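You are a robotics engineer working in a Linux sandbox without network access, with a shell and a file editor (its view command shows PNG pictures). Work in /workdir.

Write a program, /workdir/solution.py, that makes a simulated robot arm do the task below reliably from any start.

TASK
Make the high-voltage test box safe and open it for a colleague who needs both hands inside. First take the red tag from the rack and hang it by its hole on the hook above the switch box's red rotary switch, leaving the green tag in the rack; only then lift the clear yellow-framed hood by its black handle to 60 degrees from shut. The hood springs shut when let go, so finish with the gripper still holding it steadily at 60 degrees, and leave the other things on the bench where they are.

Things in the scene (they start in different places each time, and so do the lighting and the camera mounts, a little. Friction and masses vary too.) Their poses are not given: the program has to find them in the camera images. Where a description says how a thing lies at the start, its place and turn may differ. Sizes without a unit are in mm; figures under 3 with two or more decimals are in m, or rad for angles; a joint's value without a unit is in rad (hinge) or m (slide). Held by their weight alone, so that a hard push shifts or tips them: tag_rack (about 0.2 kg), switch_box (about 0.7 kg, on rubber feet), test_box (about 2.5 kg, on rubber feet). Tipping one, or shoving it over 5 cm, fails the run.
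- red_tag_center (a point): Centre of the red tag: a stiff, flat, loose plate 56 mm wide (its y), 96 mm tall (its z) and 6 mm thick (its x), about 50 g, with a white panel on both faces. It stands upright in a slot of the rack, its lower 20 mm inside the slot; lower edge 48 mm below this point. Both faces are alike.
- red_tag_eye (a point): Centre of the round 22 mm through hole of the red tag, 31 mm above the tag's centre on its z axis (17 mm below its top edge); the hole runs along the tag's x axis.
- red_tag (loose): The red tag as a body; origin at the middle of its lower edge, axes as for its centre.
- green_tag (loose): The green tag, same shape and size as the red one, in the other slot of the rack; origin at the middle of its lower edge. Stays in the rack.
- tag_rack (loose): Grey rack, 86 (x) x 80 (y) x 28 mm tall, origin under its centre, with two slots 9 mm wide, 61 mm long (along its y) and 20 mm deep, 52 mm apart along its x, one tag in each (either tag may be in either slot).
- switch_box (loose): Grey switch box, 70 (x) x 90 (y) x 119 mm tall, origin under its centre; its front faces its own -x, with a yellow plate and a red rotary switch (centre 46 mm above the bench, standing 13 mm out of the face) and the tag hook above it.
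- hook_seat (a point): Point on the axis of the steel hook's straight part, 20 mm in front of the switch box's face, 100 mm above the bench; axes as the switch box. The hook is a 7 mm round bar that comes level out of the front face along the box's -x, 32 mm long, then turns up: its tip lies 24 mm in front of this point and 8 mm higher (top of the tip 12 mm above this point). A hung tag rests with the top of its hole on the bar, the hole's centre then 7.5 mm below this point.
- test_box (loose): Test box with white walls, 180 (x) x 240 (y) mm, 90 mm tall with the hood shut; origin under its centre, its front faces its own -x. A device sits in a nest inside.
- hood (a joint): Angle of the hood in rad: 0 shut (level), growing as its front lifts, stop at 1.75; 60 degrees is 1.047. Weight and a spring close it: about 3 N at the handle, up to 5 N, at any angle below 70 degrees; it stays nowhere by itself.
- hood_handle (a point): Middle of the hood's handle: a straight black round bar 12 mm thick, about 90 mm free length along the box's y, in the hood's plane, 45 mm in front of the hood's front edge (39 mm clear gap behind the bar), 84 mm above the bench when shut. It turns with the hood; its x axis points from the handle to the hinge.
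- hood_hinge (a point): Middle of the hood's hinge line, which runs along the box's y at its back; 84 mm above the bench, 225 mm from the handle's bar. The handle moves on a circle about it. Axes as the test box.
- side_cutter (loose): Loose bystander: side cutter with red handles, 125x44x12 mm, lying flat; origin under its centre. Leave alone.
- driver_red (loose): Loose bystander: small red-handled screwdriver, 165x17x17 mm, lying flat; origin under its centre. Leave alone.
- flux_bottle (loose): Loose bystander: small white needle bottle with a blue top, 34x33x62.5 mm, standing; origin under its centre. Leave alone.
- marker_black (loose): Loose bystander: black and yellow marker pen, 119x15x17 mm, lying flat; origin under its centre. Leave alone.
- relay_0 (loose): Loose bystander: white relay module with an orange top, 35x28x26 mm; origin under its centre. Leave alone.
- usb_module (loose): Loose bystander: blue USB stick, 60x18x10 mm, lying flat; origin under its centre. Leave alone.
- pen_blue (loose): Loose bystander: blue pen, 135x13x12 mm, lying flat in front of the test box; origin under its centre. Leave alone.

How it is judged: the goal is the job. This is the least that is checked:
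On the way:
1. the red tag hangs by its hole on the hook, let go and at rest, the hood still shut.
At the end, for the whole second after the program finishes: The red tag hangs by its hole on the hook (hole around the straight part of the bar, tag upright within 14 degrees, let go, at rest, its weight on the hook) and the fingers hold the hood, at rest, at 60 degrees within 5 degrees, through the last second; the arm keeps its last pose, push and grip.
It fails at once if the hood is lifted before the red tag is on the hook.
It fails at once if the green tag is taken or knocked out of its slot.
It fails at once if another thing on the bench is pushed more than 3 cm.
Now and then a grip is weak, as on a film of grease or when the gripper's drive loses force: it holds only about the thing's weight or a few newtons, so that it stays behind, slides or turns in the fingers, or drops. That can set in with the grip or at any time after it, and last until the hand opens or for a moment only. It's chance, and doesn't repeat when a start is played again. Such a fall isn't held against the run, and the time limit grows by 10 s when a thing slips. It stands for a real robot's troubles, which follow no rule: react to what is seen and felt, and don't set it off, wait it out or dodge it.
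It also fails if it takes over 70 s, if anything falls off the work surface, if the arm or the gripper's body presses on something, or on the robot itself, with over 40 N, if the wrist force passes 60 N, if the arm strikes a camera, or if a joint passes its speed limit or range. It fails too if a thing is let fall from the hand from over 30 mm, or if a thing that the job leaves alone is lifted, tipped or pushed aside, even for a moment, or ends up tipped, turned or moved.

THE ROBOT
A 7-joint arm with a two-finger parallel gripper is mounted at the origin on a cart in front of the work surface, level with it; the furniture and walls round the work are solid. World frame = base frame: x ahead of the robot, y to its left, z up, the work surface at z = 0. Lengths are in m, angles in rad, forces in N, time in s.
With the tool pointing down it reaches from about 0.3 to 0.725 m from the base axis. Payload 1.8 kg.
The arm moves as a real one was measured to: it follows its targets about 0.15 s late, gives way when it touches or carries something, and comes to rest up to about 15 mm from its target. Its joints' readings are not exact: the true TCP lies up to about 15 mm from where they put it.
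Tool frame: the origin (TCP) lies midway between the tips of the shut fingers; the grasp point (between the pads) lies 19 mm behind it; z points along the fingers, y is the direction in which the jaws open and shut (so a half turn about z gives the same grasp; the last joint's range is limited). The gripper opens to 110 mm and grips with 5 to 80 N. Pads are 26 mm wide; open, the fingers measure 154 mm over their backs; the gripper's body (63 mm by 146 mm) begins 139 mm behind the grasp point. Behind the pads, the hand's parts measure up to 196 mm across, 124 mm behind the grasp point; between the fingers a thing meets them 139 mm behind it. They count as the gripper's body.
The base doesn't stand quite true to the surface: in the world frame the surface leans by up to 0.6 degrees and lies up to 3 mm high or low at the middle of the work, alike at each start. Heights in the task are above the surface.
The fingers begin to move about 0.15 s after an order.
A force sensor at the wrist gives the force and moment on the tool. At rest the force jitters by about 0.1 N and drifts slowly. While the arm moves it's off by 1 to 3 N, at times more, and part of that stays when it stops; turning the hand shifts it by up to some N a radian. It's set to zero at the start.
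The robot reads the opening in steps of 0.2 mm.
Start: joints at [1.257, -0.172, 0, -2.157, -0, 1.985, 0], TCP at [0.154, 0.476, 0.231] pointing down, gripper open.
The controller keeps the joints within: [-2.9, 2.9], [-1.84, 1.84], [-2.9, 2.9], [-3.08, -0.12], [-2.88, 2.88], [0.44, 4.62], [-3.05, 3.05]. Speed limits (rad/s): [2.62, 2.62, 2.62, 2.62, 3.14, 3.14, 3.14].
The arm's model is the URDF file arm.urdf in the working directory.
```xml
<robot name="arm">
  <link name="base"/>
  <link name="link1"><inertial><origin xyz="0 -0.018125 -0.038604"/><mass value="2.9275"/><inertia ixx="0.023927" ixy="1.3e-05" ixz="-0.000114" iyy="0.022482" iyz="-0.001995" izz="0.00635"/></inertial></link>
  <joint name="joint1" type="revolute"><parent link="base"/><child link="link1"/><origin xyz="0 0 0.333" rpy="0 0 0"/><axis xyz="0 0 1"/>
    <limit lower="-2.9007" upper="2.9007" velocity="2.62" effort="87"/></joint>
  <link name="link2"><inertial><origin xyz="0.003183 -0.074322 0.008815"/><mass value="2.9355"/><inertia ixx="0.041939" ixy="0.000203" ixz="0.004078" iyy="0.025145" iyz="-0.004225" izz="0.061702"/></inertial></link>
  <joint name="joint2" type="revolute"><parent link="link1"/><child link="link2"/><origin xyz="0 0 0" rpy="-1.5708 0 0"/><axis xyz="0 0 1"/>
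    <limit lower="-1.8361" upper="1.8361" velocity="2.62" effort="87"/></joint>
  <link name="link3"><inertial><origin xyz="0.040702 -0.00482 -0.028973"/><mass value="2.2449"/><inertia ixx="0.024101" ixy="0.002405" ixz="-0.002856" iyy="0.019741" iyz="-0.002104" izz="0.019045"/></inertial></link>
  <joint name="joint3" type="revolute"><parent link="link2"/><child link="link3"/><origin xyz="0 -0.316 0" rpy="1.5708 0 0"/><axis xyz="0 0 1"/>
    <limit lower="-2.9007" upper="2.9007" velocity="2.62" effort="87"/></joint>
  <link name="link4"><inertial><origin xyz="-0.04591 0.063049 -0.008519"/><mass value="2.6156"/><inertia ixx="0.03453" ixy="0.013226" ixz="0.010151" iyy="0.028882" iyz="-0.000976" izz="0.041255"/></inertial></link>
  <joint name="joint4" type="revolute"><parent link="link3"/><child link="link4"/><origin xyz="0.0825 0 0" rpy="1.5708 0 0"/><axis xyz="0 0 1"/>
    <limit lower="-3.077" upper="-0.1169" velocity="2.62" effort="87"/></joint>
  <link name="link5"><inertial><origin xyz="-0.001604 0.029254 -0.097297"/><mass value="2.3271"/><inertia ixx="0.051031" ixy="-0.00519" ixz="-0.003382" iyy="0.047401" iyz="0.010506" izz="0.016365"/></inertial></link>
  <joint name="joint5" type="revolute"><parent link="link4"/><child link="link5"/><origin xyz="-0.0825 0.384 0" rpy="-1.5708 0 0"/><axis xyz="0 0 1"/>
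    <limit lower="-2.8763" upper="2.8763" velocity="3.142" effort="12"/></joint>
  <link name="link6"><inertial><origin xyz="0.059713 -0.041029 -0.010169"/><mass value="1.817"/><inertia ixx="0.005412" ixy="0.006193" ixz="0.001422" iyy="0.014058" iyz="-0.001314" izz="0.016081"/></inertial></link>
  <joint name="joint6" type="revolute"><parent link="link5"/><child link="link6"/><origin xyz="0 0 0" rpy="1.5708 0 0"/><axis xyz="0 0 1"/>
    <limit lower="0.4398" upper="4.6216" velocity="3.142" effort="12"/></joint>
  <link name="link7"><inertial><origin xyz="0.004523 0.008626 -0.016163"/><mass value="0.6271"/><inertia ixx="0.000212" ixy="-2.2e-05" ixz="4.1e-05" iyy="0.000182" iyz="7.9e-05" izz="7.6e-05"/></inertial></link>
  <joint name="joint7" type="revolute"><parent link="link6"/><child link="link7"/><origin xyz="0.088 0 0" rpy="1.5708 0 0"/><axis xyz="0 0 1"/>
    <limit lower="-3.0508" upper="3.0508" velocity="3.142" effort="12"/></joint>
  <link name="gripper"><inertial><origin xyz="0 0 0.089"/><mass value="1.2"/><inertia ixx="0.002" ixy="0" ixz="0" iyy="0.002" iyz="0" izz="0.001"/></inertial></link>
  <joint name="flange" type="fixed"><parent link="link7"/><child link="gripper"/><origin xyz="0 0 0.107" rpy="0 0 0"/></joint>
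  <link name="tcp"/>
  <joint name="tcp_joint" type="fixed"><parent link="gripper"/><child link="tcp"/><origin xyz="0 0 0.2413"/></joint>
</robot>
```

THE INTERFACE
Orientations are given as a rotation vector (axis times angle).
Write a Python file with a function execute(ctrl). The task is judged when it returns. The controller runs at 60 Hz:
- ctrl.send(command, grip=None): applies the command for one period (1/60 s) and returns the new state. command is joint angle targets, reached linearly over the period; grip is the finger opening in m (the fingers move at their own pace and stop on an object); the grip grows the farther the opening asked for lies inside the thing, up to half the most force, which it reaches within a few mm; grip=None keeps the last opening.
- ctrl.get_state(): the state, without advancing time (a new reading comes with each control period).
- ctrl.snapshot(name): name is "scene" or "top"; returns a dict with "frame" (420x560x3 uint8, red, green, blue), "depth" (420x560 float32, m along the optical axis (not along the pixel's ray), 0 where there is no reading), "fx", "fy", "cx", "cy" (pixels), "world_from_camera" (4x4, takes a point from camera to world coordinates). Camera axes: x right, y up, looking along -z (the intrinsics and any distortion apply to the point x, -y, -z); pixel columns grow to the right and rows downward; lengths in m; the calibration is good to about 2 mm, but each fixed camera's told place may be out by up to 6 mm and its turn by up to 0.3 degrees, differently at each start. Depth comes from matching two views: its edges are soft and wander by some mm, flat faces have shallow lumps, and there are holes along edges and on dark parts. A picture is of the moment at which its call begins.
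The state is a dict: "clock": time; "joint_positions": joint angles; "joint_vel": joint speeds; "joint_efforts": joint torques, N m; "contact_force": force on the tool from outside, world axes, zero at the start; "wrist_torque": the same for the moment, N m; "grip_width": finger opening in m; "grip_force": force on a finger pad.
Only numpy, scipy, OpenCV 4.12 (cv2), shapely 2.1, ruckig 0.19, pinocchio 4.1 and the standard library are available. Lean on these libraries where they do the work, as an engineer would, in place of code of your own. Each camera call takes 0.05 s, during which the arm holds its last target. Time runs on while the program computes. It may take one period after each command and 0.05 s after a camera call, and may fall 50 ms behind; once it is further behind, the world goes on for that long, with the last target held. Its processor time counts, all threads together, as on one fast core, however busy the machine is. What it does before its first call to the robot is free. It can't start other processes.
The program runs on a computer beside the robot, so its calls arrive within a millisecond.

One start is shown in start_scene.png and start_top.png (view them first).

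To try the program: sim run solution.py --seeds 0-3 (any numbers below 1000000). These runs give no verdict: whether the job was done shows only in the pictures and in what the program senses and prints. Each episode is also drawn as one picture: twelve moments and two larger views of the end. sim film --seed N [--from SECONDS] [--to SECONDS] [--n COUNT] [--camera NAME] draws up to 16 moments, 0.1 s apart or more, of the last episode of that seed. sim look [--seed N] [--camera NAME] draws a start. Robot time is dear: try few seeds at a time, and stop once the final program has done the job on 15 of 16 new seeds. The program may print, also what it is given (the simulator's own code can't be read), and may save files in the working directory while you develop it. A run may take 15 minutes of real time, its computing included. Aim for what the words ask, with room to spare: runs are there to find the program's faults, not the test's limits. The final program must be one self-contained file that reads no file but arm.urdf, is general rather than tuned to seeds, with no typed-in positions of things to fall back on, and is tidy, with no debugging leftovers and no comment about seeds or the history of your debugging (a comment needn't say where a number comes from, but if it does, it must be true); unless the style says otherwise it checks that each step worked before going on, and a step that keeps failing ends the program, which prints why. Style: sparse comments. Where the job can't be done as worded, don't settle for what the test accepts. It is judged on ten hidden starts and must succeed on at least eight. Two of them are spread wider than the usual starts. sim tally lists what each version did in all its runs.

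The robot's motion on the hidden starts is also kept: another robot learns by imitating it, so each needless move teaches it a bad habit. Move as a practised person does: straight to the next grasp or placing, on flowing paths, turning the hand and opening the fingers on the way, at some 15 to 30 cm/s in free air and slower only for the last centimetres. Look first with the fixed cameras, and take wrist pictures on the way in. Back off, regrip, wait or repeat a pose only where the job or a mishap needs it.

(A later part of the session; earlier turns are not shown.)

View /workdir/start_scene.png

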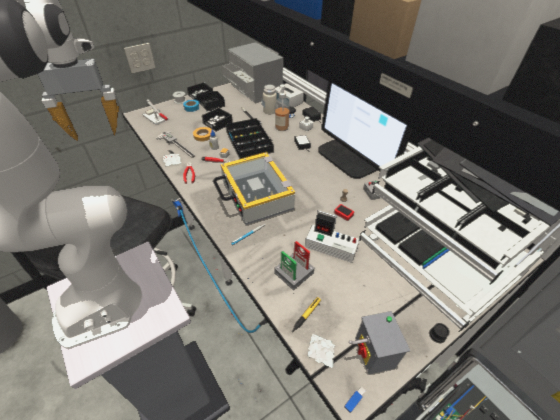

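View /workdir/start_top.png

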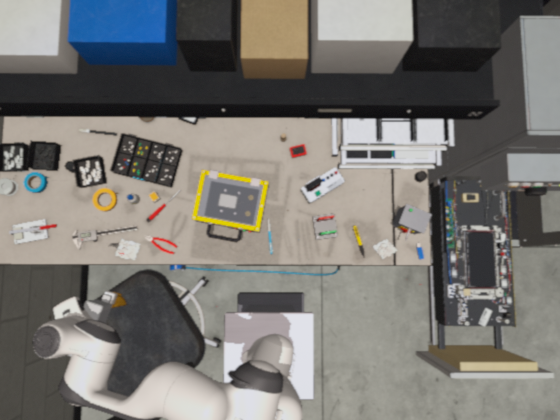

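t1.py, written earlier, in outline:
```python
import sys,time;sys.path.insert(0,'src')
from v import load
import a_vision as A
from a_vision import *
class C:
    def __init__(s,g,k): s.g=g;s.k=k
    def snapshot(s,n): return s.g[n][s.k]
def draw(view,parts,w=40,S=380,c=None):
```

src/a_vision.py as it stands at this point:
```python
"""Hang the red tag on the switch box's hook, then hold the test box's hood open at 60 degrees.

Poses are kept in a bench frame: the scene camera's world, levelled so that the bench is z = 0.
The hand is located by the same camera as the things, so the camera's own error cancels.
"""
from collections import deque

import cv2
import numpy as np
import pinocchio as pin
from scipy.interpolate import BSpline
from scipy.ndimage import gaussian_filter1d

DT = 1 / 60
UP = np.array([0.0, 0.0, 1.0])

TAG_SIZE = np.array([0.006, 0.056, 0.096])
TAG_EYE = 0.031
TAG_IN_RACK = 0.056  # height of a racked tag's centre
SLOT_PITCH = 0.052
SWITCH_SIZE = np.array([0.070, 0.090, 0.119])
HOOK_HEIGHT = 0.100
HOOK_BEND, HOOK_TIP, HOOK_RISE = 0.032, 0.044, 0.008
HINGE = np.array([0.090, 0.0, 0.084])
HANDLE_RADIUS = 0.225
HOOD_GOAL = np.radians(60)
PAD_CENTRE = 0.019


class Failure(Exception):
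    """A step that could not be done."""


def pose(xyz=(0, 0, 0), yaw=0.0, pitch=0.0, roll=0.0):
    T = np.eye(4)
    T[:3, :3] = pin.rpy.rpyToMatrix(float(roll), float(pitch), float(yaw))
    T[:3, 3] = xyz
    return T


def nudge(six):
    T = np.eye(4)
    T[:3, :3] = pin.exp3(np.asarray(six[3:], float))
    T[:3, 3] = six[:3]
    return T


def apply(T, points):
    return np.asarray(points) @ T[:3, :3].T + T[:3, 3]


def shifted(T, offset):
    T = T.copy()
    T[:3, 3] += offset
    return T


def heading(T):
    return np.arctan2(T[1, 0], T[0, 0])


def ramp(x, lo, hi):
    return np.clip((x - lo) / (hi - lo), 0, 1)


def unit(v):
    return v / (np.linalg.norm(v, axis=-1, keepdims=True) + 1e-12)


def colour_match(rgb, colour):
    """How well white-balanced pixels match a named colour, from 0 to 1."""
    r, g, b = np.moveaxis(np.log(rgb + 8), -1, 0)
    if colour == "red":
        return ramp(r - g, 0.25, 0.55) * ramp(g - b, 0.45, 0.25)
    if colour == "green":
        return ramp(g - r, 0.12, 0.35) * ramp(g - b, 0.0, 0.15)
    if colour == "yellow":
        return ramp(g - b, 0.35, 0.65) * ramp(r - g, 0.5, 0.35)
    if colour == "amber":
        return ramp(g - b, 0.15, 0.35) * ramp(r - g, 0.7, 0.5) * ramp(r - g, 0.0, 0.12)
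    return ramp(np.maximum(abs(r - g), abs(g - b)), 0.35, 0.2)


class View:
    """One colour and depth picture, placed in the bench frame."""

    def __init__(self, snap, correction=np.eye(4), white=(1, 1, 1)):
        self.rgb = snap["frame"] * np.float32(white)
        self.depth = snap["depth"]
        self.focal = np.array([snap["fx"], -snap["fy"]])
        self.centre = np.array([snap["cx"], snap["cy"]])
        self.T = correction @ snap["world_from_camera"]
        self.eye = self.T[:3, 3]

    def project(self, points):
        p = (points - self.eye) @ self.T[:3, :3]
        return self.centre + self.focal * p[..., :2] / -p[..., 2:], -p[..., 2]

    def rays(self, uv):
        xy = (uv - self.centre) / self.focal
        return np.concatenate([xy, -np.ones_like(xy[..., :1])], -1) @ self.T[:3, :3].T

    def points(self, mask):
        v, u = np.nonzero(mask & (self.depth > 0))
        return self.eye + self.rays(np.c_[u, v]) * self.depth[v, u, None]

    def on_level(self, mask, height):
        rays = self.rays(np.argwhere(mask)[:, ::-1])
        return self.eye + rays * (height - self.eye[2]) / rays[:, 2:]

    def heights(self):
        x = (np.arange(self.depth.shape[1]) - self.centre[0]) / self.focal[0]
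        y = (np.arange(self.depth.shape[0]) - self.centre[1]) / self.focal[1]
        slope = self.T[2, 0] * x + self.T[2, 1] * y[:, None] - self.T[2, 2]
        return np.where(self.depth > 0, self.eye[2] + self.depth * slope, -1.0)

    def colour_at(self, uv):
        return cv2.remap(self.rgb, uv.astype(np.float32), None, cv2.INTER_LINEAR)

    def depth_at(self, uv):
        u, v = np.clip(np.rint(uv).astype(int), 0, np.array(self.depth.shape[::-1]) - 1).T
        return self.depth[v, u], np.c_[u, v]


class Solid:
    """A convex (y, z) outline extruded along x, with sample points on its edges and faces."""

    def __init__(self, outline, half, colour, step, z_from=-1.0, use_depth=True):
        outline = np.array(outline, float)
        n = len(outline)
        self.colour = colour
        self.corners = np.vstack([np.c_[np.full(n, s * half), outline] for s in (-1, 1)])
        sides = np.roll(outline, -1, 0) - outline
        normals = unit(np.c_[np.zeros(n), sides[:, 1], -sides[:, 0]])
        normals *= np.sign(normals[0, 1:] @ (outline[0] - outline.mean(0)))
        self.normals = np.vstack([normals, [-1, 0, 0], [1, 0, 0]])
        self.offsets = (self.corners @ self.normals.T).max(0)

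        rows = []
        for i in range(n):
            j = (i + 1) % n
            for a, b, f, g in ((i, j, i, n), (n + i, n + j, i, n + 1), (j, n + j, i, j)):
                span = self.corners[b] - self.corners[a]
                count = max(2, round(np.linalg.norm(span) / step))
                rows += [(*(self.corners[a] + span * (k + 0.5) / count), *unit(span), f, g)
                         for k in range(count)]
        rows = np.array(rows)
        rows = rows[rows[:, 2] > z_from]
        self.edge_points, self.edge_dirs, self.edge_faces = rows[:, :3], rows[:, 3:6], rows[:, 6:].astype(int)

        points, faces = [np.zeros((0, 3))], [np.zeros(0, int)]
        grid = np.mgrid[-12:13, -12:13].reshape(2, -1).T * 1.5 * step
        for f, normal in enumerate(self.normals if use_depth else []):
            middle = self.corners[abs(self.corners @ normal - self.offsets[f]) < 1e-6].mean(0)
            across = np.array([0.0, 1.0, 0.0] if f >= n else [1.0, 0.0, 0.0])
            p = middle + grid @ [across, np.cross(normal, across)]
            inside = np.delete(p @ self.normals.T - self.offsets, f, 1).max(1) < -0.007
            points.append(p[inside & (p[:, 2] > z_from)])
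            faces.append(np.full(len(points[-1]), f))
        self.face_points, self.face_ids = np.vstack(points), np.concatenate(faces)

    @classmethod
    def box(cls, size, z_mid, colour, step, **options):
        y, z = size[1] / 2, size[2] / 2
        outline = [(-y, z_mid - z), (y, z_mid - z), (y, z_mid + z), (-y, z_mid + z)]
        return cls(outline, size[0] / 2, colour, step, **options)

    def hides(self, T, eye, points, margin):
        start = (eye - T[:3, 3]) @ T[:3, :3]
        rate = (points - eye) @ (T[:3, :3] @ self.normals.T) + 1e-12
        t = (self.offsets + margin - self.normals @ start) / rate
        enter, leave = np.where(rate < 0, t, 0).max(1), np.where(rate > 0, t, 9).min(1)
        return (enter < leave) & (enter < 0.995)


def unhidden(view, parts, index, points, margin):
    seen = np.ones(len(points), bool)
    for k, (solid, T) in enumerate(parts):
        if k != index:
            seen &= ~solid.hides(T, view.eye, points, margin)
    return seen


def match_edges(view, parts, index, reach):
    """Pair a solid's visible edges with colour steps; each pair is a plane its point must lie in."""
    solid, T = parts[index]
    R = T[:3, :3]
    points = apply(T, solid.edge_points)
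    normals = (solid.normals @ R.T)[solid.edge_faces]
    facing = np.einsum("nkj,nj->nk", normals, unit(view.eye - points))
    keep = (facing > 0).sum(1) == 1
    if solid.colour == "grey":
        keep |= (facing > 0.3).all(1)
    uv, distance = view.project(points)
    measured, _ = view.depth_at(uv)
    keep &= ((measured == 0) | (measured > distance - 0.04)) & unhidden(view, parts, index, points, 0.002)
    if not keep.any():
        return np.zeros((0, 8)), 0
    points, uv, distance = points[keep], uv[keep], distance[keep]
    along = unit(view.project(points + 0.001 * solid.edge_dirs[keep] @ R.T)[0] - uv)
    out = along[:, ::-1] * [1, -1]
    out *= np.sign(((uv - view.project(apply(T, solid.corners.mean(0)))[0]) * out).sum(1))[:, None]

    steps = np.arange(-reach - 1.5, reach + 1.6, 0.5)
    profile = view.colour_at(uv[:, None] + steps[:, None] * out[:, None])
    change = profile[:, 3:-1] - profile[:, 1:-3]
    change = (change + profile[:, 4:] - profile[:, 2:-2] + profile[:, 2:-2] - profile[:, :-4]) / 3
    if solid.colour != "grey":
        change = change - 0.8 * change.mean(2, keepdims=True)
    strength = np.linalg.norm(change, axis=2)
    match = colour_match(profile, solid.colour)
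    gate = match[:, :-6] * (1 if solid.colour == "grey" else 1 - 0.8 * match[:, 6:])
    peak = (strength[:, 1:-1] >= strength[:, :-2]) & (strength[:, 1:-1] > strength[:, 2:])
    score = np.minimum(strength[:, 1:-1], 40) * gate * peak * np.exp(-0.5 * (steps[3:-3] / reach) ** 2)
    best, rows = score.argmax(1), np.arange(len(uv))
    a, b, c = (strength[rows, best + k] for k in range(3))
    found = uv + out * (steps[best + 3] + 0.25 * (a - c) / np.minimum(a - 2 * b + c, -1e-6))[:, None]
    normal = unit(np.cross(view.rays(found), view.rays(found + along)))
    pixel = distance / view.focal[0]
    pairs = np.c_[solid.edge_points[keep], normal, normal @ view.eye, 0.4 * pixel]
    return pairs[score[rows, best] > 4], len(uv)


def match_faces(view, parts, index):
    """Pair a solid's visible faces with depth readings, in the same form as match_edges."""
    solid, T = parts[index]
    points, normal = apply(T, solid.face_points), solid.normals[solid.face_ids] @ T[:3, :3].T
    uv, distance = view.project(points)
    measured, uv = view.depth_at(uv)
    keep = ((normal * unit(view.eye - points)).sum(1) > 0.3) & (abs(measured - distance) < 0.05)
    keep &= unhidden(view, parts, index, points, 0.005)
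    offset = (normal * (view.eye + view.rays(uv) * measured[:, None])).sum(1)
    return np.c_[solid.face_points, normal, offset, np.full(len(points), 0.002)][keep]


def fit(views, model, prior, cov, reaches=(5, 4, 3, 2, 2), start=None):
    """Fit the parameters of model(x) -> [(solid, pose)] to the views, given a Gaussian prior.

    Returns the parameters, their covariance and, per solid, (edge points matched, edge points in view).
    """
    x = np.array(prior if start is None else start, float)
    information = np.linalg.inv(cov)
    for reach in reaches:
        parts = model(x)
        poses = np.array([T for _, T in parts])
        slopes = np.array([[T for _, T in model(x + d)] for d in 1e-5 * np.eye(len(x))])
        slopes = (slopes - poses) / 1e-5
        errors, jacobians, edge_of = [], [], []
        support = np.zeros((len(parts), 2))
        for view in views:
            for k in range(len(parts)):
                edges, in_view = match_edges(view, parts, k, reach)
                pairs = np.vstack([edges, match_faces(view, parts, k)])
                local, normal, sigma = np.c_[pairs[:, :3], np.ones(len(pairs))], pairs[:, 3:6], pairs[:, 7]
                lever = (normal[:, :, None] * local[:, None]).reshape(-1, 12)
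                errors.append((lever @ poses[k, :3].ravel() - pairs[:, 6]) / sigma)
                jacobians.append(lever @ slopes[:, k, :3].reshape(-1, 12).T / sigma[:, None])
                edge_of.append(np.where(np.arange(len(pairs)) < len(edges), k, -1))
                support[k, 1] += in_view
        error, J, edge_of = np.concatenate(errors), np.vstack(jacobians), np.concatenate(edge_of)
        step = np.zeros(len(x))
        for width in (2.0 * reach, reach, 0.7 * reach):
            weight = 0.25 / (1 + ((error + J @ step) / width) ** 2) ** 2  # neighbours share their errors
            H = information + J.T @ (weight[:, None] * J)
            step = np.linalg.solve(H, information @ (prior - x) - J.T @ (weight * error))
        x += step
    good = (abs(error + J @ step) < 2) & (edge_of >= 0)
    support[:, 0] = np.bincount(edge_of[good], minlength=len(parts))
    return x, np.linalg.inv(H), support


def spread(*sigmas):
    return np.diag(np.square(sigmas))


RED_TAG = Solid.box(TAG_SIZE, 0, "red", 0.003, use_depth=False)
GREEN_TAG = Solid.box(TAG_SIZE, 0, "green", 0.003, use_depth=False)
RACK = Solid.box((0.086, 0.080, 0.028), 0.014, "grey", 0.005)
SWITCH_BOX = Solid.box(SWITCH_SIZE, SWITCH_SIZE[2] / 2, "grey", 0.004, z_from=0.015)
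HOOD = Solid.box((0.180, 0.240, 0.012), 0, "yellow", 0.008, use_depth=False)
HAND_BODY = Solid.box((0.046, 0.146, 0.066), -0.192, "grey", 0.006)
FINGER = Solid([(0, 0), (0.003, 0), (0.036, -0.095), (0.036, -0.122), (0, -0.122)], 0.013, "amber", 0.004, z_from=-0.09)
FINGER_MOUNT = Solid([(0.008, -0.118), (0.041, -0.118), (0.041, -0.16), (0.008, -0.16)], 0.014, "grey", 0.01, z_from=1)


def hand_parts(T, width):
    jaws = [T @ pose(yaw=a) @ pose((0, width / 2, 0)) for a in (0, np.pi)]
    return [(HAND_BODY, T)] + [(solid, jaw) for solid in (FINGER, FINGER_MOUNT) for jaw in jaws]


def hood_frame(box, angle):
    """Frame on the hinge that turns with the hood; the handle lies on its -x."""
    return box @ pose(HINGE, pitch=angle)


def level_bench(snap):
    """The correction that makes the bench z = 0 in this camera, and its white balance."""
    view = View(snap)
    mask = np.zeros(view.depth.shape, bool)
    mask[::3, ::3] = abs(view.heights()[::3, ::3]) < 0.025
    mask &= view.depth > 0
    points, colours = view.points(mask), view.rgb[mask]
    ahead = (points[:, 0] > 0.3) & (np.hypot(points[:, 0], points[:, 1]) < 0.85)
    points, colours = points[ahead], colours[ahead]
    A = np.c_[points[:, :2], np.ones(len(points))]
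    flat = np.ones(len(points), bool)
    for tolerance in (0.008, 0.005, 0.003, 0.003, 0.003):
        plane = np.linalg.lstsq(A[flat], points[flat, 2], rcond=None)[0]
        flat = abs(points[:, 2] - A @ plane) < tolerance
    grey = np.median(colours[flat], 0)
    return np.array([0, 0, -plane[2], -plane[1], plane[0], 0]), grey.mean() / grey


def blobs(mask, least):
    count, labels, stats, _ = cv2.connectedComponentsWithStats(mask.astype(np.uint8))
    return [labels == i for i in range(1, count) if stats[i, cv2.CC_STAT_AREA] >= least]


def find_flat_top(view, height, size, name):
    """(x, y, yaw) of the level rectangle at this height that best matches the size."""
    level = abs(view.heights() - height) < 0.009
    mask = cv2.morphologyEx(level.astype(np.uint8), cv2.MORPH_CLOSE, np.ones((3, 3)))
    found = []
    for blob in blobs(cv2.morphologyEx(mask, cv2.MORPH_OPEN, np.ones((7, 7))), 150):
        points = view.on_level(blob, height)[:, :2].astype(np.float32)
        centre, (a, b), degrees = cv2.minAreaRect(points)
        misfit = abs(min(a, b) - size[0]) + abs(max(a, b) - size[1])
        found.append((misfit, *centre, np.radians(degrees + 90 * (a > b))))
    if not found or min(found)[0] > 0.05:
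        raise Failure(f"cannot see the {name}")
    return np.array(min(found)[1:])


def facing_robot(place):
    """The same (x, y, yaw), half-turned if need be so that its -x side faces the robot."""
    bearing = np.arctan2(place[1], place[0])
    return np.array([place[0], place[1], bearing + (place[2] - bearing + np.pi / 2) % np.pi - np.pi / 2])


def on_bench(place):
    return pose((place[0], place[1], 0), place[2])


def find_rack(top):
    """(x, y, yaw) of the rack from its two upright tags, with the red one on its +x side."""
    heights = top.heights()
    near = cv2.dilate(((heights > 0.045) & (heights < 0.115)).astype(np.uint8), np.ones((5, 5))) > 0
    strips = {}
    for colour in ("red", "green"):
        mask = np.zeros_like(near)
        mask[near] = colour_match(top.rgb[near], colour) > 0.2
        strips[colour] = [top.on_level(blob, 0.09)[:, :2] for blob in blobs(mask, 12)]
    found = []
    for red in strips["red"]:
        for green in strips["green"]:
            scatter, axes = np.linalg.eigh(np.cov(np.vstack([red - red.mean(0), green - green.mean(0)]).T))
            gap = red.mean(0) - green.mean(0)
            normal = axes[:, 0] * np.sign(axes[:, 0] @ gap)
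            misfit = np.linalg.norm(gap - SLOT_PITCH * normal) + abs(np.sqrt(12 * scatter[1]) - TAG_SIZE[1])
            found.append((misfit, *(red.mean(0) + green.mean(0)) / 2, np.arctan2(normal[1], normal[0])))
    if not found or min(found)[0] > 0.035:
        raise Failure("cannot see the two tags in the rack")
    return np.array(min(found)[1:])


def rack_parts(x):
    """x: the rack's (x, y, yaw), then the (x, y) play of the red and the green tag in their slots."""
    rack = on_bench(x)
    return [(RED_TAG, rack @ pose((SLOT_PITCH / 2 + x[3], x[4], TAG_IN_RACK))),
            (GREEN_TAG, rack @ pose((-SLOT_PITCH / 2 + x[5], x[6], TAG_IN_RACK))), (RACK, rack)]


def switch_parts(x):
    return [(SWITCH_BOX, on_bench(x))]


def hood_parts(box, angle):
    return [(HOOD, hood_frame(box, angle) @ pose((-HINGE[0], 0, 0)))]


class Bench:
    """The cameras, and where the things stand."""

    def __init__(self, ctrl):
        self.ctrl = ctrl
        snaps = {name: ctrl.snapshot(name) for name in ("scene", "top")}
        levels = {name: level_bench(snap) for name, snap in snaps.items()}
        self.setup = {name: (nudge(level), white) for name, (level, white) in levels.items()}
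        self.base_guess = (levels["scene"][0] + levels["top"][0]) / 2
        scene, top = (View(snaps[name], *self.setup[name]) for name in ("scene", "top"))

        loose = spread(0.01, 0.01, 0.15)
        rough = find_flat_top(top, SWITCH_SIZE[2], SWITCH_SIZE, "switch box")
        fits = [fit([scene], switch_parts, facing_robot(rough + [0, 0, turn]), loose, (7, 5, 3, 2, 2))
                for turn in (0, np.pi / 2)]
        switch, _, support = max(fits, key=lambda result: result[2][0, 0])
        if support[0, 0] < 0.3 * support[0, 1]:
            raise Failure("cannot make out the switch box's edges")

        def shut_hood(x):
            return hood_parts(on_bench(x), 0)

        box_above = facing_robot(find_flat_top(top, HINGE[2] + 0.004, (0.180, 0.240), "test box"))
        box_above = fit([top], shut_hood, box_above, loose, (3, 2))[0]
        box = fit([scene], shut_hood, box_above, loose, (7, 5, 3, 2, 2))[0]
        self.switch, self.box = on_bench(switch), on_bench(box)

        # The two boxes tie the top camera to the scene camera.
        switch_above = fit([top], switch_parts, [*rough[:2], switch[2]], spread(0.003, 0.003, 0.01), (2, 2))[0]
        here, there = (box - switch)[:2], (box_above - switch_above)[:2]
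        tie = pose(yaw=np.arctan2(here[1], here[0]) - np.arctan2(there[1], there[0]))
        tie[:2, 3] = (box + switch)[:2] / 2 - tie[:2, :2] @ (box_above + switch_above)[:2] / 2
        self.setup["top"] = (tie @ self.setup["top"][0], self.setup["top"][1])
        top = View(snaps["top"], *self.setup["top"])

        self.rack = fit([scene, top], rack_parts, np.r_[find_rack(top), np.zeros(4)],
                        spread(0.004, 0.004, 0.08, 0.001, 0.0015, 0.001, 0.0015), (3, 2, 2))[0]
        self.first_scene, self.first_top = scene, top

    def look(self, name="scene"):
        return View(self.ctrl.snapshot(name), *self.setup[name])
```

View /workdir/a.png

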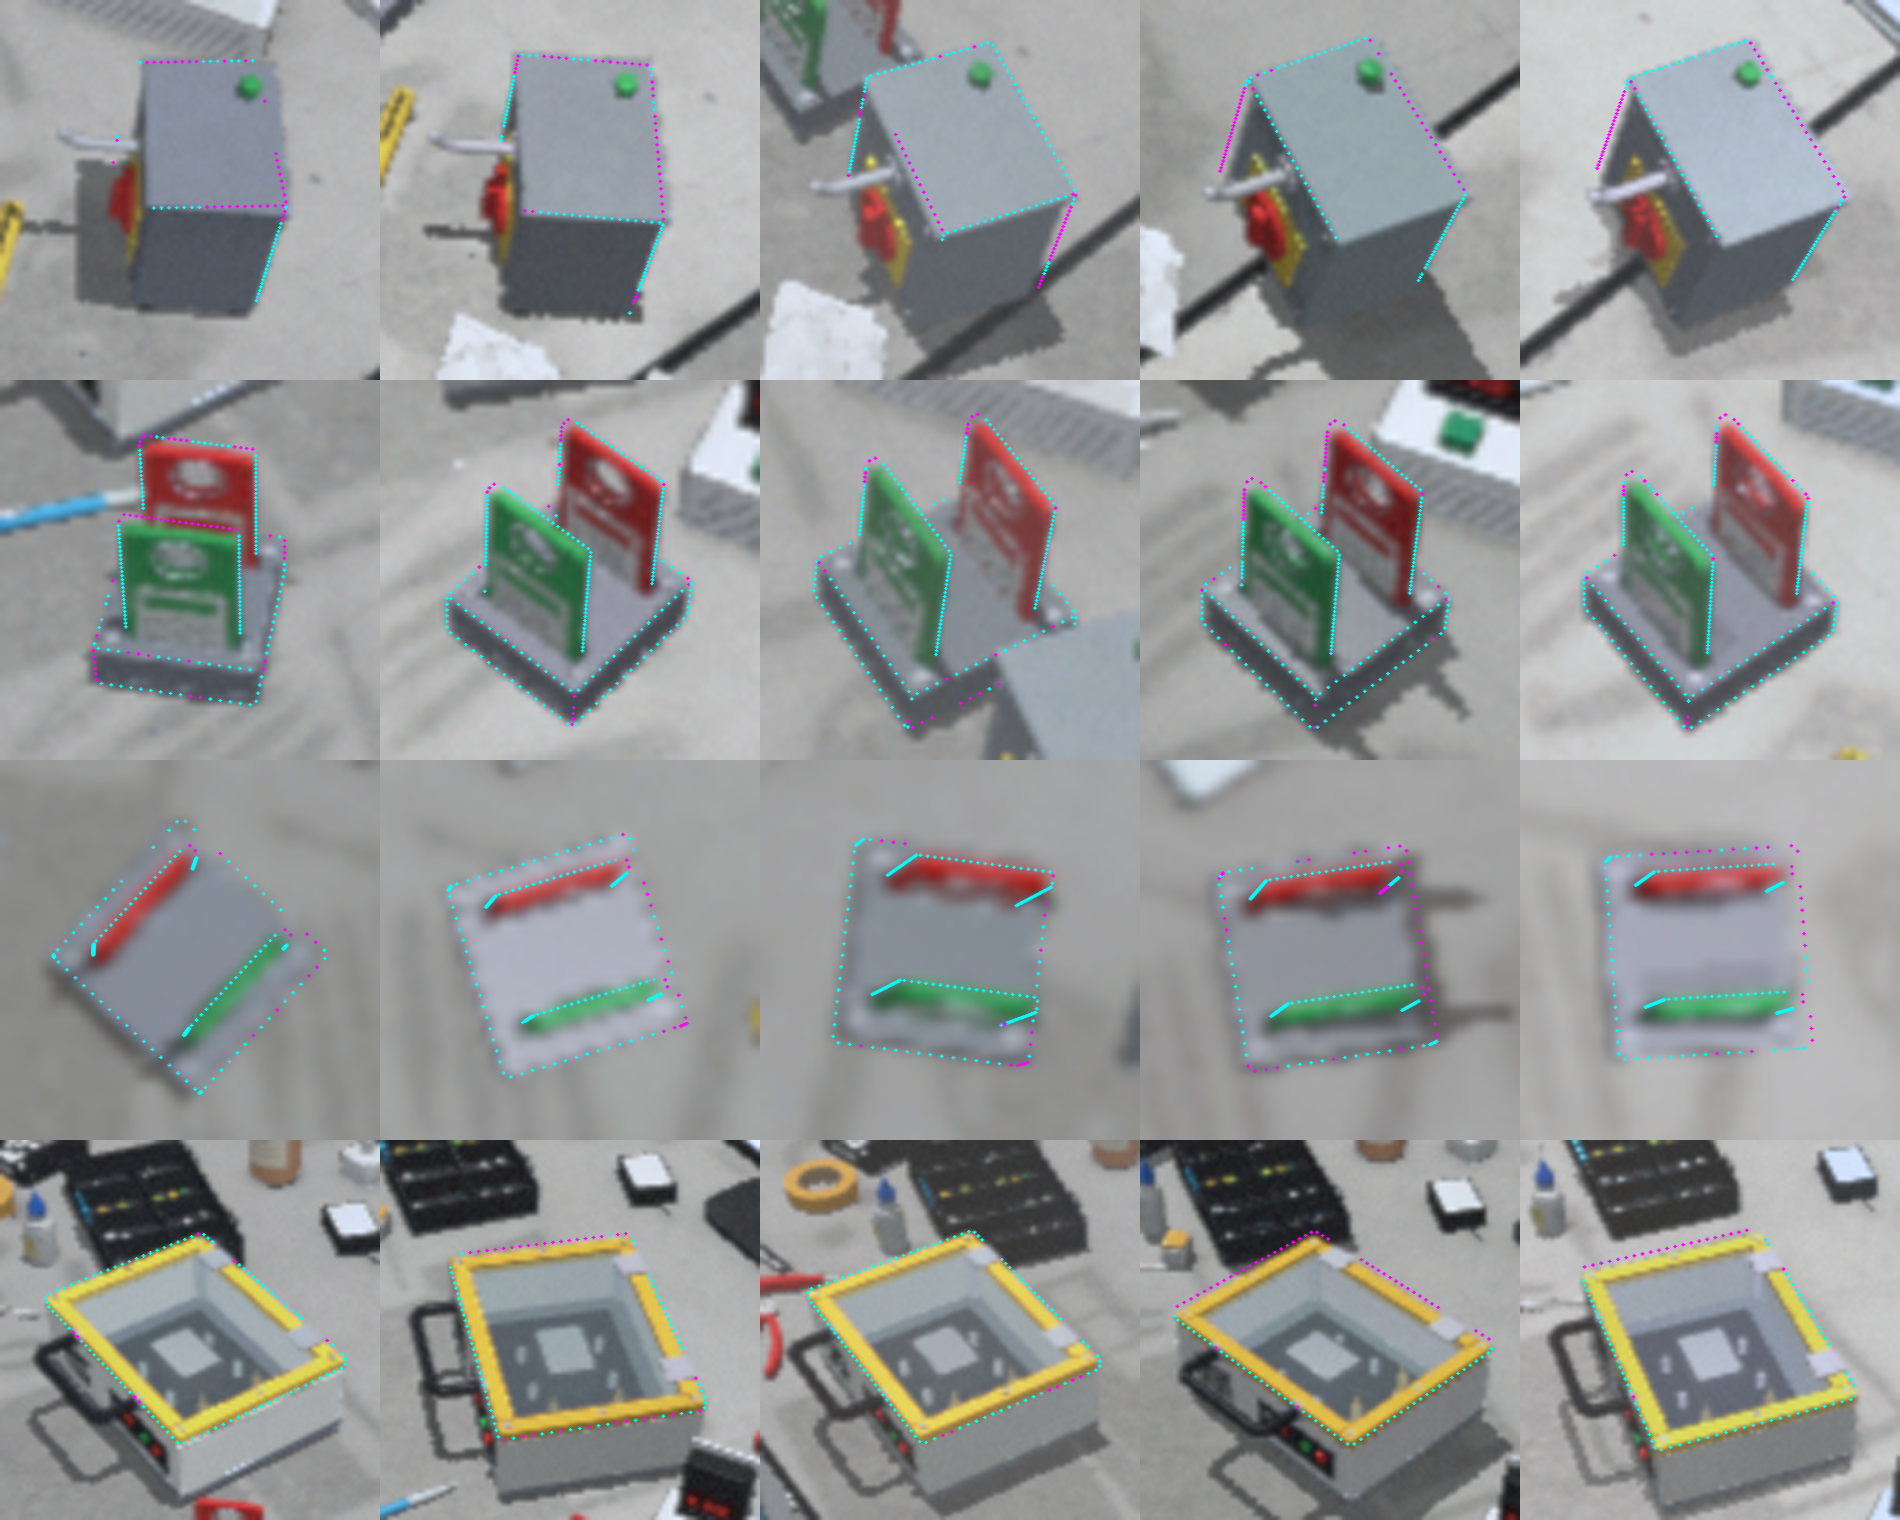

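```bash
cd /workdir; cat > t2.py <<'E'
from t1 import *
R=[];H=[];Tg=[]
for i in range(20):
    if i==12: continue
    b=Bench(C(load(i),0));o=[];h=[]
    def m(x): return [(SWITCH_BOX,on_bench(x)@np.diag([*(x[3:6]/SWITCH_SIZE),1]))]
    def mh(x): return [(HOOD,on_bench(x)@pose((0,0,x[6]))@np.diag([*(x[3:6]/[.18,.24,.012]),1]))]
    for v in (b.first_scene,b.first_top):
        x,P,s=fit([v],m,np.r_[b.switch[:2,3],heading(b.switch),SWITCH_SIZE],spread(.01,.01,.1,.005,.005,.005),(5,4,3,3,2,2));o+=[*x[3:]*1000,*s[0]]
        x,P,s=fit([v],mh,np.r_[b.box[:2,3],heading(b.box),.18,.24,.012,.084],spread(.01,.01,.1,.005,.005,.005,.001),(3,3,2,2));h+=[*x[3:]*1000,*s[0]]
    R.append(o);H.append(h)
    P=b.first_scene.points(b.first_scene.depth>0);L=apply(np.linalg.inv(b.switch),P);L2=apply(np.linalg.inv(b.box),P)
    Tg.append([np.median(L[(abs(L[:,:2])<.025).all(1)&(L[:,2]>.1),2]),np.median(L2[(abs(L2[:,:2])<.06).all(1)&(L2[:,2]>.07),2])])
print(np.round(R,1));print(np.median(R,0).round(1),np.median(H,0).round(1),np.std(H,0).round(1),np.mean(Tg,0),np.std(Tg,0))
E
export OMP_NUM_THREADS=1 OPENBLAS_NUM_THREADS=1; python t2.py
```

```text
[[ 70.7  91.4 119.2  74.  107.   66.8  92.5 115.7  86.   89. ]
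 [ 71.9  93.2 118.8  76.  107.   72.6  89.4 116.1  77.   92. ]
 [ 69.2  91.2 119.2  89.  125.   65.8  88.7 118.3  71.   92. ]
 [ 73.9  88.2 119.8  82.  114.   72.8  88.2 120.   76.   92. ]
 [ 73.5  89.2 119.1  86.  114.   68.9  86.9 119.3  78.   92. ]
 [ 73.6  88.9 119.2  88.  114.   69.7  90.7 119.   68.   92. ]
 [ 72.6  94.  119.4  69.  109.   67.2  88.9 120.2  79.   89. ]
 [ 69.7  91.8 119.2  66.  108.   68.3  91.2 119.9  81.   92. ]
 [ 69.8  90.5 118.9  60.  114.   70.9  73.3 118.1  73.   81. ]
 [ 71.1  92.  120.1  69.  110.   67.   92.4 114.3  77.   90. ]
 [ 73.1  91.5 120.4 101.  158.   72.8  89.5 119.7  89.   92. ]
 [ 73.3  90.7 120.  108.  157.   68.4  89.  119.7  86.   92. ]
 [ 68.   90.7 119.3  84.  110.   69.7  88.7 117.8  73.   90. ]
 [ 70.   92.5 119.1  76.  106.   67.8  92.3 118.2  86.   92. ]
 [ 73.4  92.  118.8 104.  157.   68.3  89.5 116.2  87.   92. ]
 [ 70.9  90.5 118.4  98.  151.   69.   90.  119.3  78.   92. ]
 [ 71.4  91.2 119.3 101.  155.   68.   86.4 121.1  83.   92. ]
 [ 69.3  93.1 118.9  69.  107.   69.9  91.3 118.1  78.   92. ]
 [ 73.2  90.1 119.8  69.  156.   68.9  93.9 118.7  84.   92. ]]
[ 71.4  91.2 119.2  82.  114.   68.9  89.5 118.7  78.   92. ] [178.  238.2   7.9  83.9  94.  108.  177.9 237.8  11.4  84.   99.  108. ] [0.8 1.1 1.2 0.  2.3 0.  0.4 0.7 0.2 0.  2.6 0. ] [0.1195 0.0855] [0.0004 0.0009]
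```

```bash
cd /workdir; cat > t2.py <<'E'
from t1 import *
ims=[]
for i in (0,1,3,5,10,15):
    b=Bench(C(load(i),0));v=b.first_scene
    def m(x): return [(SWITCH_BOX,on_bench(x)@np.diag([*(x[3:6]/SWITCH_SIZE),1]))]
    x,P,s=fit([v],m,np.r_[b.switch[:2,3],heading(b.switch),SWITCH_SIZE],spread(.01,.01,.1,.005,.005,.005),(5,4,3,3,2,2))
    c=v.project(apply(b.switch,[-.01,0,.07]))[0].round();w=35;k=9
    im=cv2.resize(cv2.getRectSubPix(v.rgb.clip(0,255).astype(np.uint8),(2*w+1,2*w+1),tuple(c))[...,::-1],None,fx=k,fy=k,interpolation=cv2.INTER_NEAREST)
    im=np.clip((im-40.)*1.6,0,255).astype(np.uint8)
    T=on_bench(x);pts=np.vstack([SWITCH_BOX.edge_points[::3],[[-.035-d,0,.1] for d in (0,.016,.032)],[[-.079,0,.108]]])
    for p in v.project(apply(T,pts))[0]: cv2.circle(im,tuple(((p-c+w+.5)*k).astype(int).tolist()),1,(0,0,255),-1)
    ims.append(im)
cv2.imwrite('a.png',np.vstack([np.hstack(ims[:3]),np.hstack(ims[3:])]))
E
python t2.py
```

View /workdir/a.png

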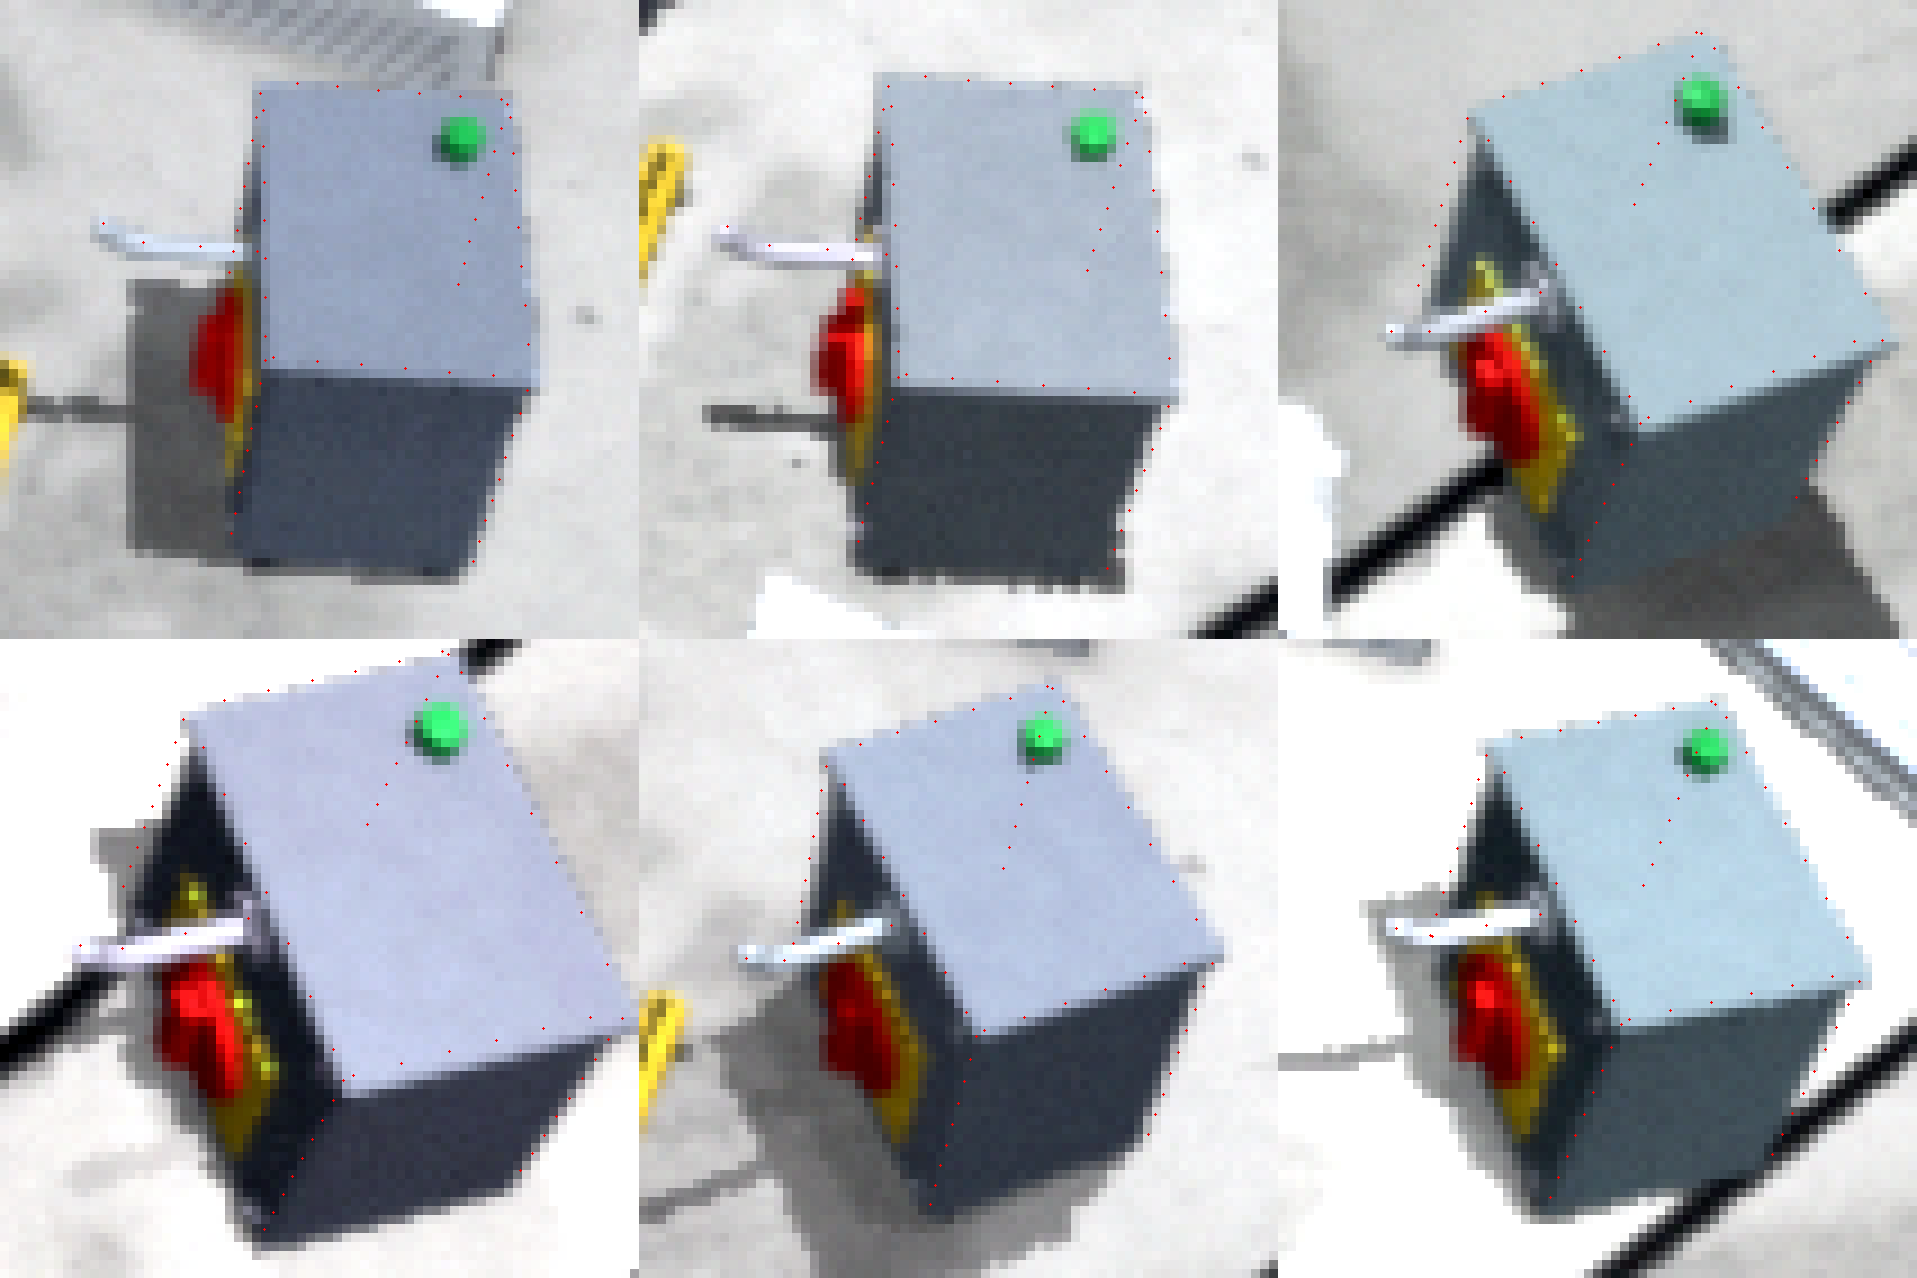

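```bash
cd /workdir; python - <<'E'
s=open('src/a_vision.py').read()
a=s.index("    profile = view.colour_at(uv[:, None]");b=s.index("    match = colour_match(profile, solid.colour)")
s=s[:a]+'''    profile = view.colour_at(uv[:, None] + steps[:, None] * out[:, None])
    light = (profile / 160) ** GAMMA
    change = light[:, 4:] + light[:, 3:-1] - light[:, 1:-3] - light[:, :-4]
    if solid.colour != "grey":
        change -= 0.8 * change.mean(2, keepdims=True)
    strength = np.linalg.norm(change, axis=2)
    contrast = strength[:, 1:-1] / (light[:, 3:-3].mean(2) + 0.05)
'''+s[b:]
s=s.replace("np.minimum(strength[:, 1:-1], 40) * gate","np.minimum(contrast, 0.8) * gate").replace("score[rows, best] > 4","score[rows, best] > 0.08").replace("DT = 1 / 60\n","DT = 1 / 60\nGAMMA = 2.2\n")
open('src/a_vision.py','w').write(s)
E
cat > t2.py <<'E'
from t1 import *
LID=Solid.box((.074,.094,.002),.118,'grey',.003)
BODY=Solid.box((.07,.09,.116),.058,'grey',.005,z_from=.015)
a=np.arange(8)*np.pi/4+np.pi/8
HOOK=Solid(np.c_[np.cos(a),np.sin(a)]*.0037,.013,'grey',.002,use_depth=False)
B=[Bench(C(load(i),0)) for i in range(20) if i!=12]
for gam in (1,1.6,2.2):
  A.GAMMA=gam;R=[];H=[]
  for b in B:
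    def m(x): return [(LID,on_bench(x)@np.diag([x[3]/.074,x[4]/.094,1,1])),(BODY,on_bench(x)@np.diag([x[5]/.07,x[6]/.09,1,1])),(HOOK,on_bench(x)@pose((-.053,x[7],.1)))]
    def mh(x): return [(HOOD,on_bench(x)@pose((0,0,x[6]))@np.diag([*(x[3:6]/[.18,.24,.012]),1]))]
    o=[];h=[]
    for v in (b.first_scene,b.first_top):
        x,P,s=fit([v],m,np.r_[b.switch[:2,3],heading(b.switch),.074,.094,.07,.09,0],spread(.01,.01,.1,.005,.005,.005,.005,.003),(4,3,2,2,2));o+=[*x[3:]*1000,*s[:,0]/s[:,1]]
        x,P,s=fit([v],mh,np.r_[b.box[:2,3],heading(b.box),.18,.24,.012,.084],spread(.01,.01,.1,.005,.005,.005,.001),(3,3,2,2));h+=[*x[3:]*1000,s[0,0]/s[0,1]]
    R.append(o);H.append(h)
  print(gam,np.median(R,0).round(2),'\n',np.std(R,0).round(2),'\n',np.median(H,0).round(2),np.std(H,0).round(1))
E
export OMP_NUM_THREADS=1 OPENBLAS_NUM_THREADS=1; python t2.py
```

```text
Traceback (most recent call last):
  File "/workdir/t2.py", line 6, in <module>
    B=[Bench(C(load(i),0)) for i in range(20) if i!=12]
       ~~~~~^^^^^^^^^^^^^^
  File "/workdir/src/a_vision.py", line 400, in __init__
    raise Failure("cannot make out the switch box's edges")
a_vision.Failure: cannot make out the switch box's edges
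```

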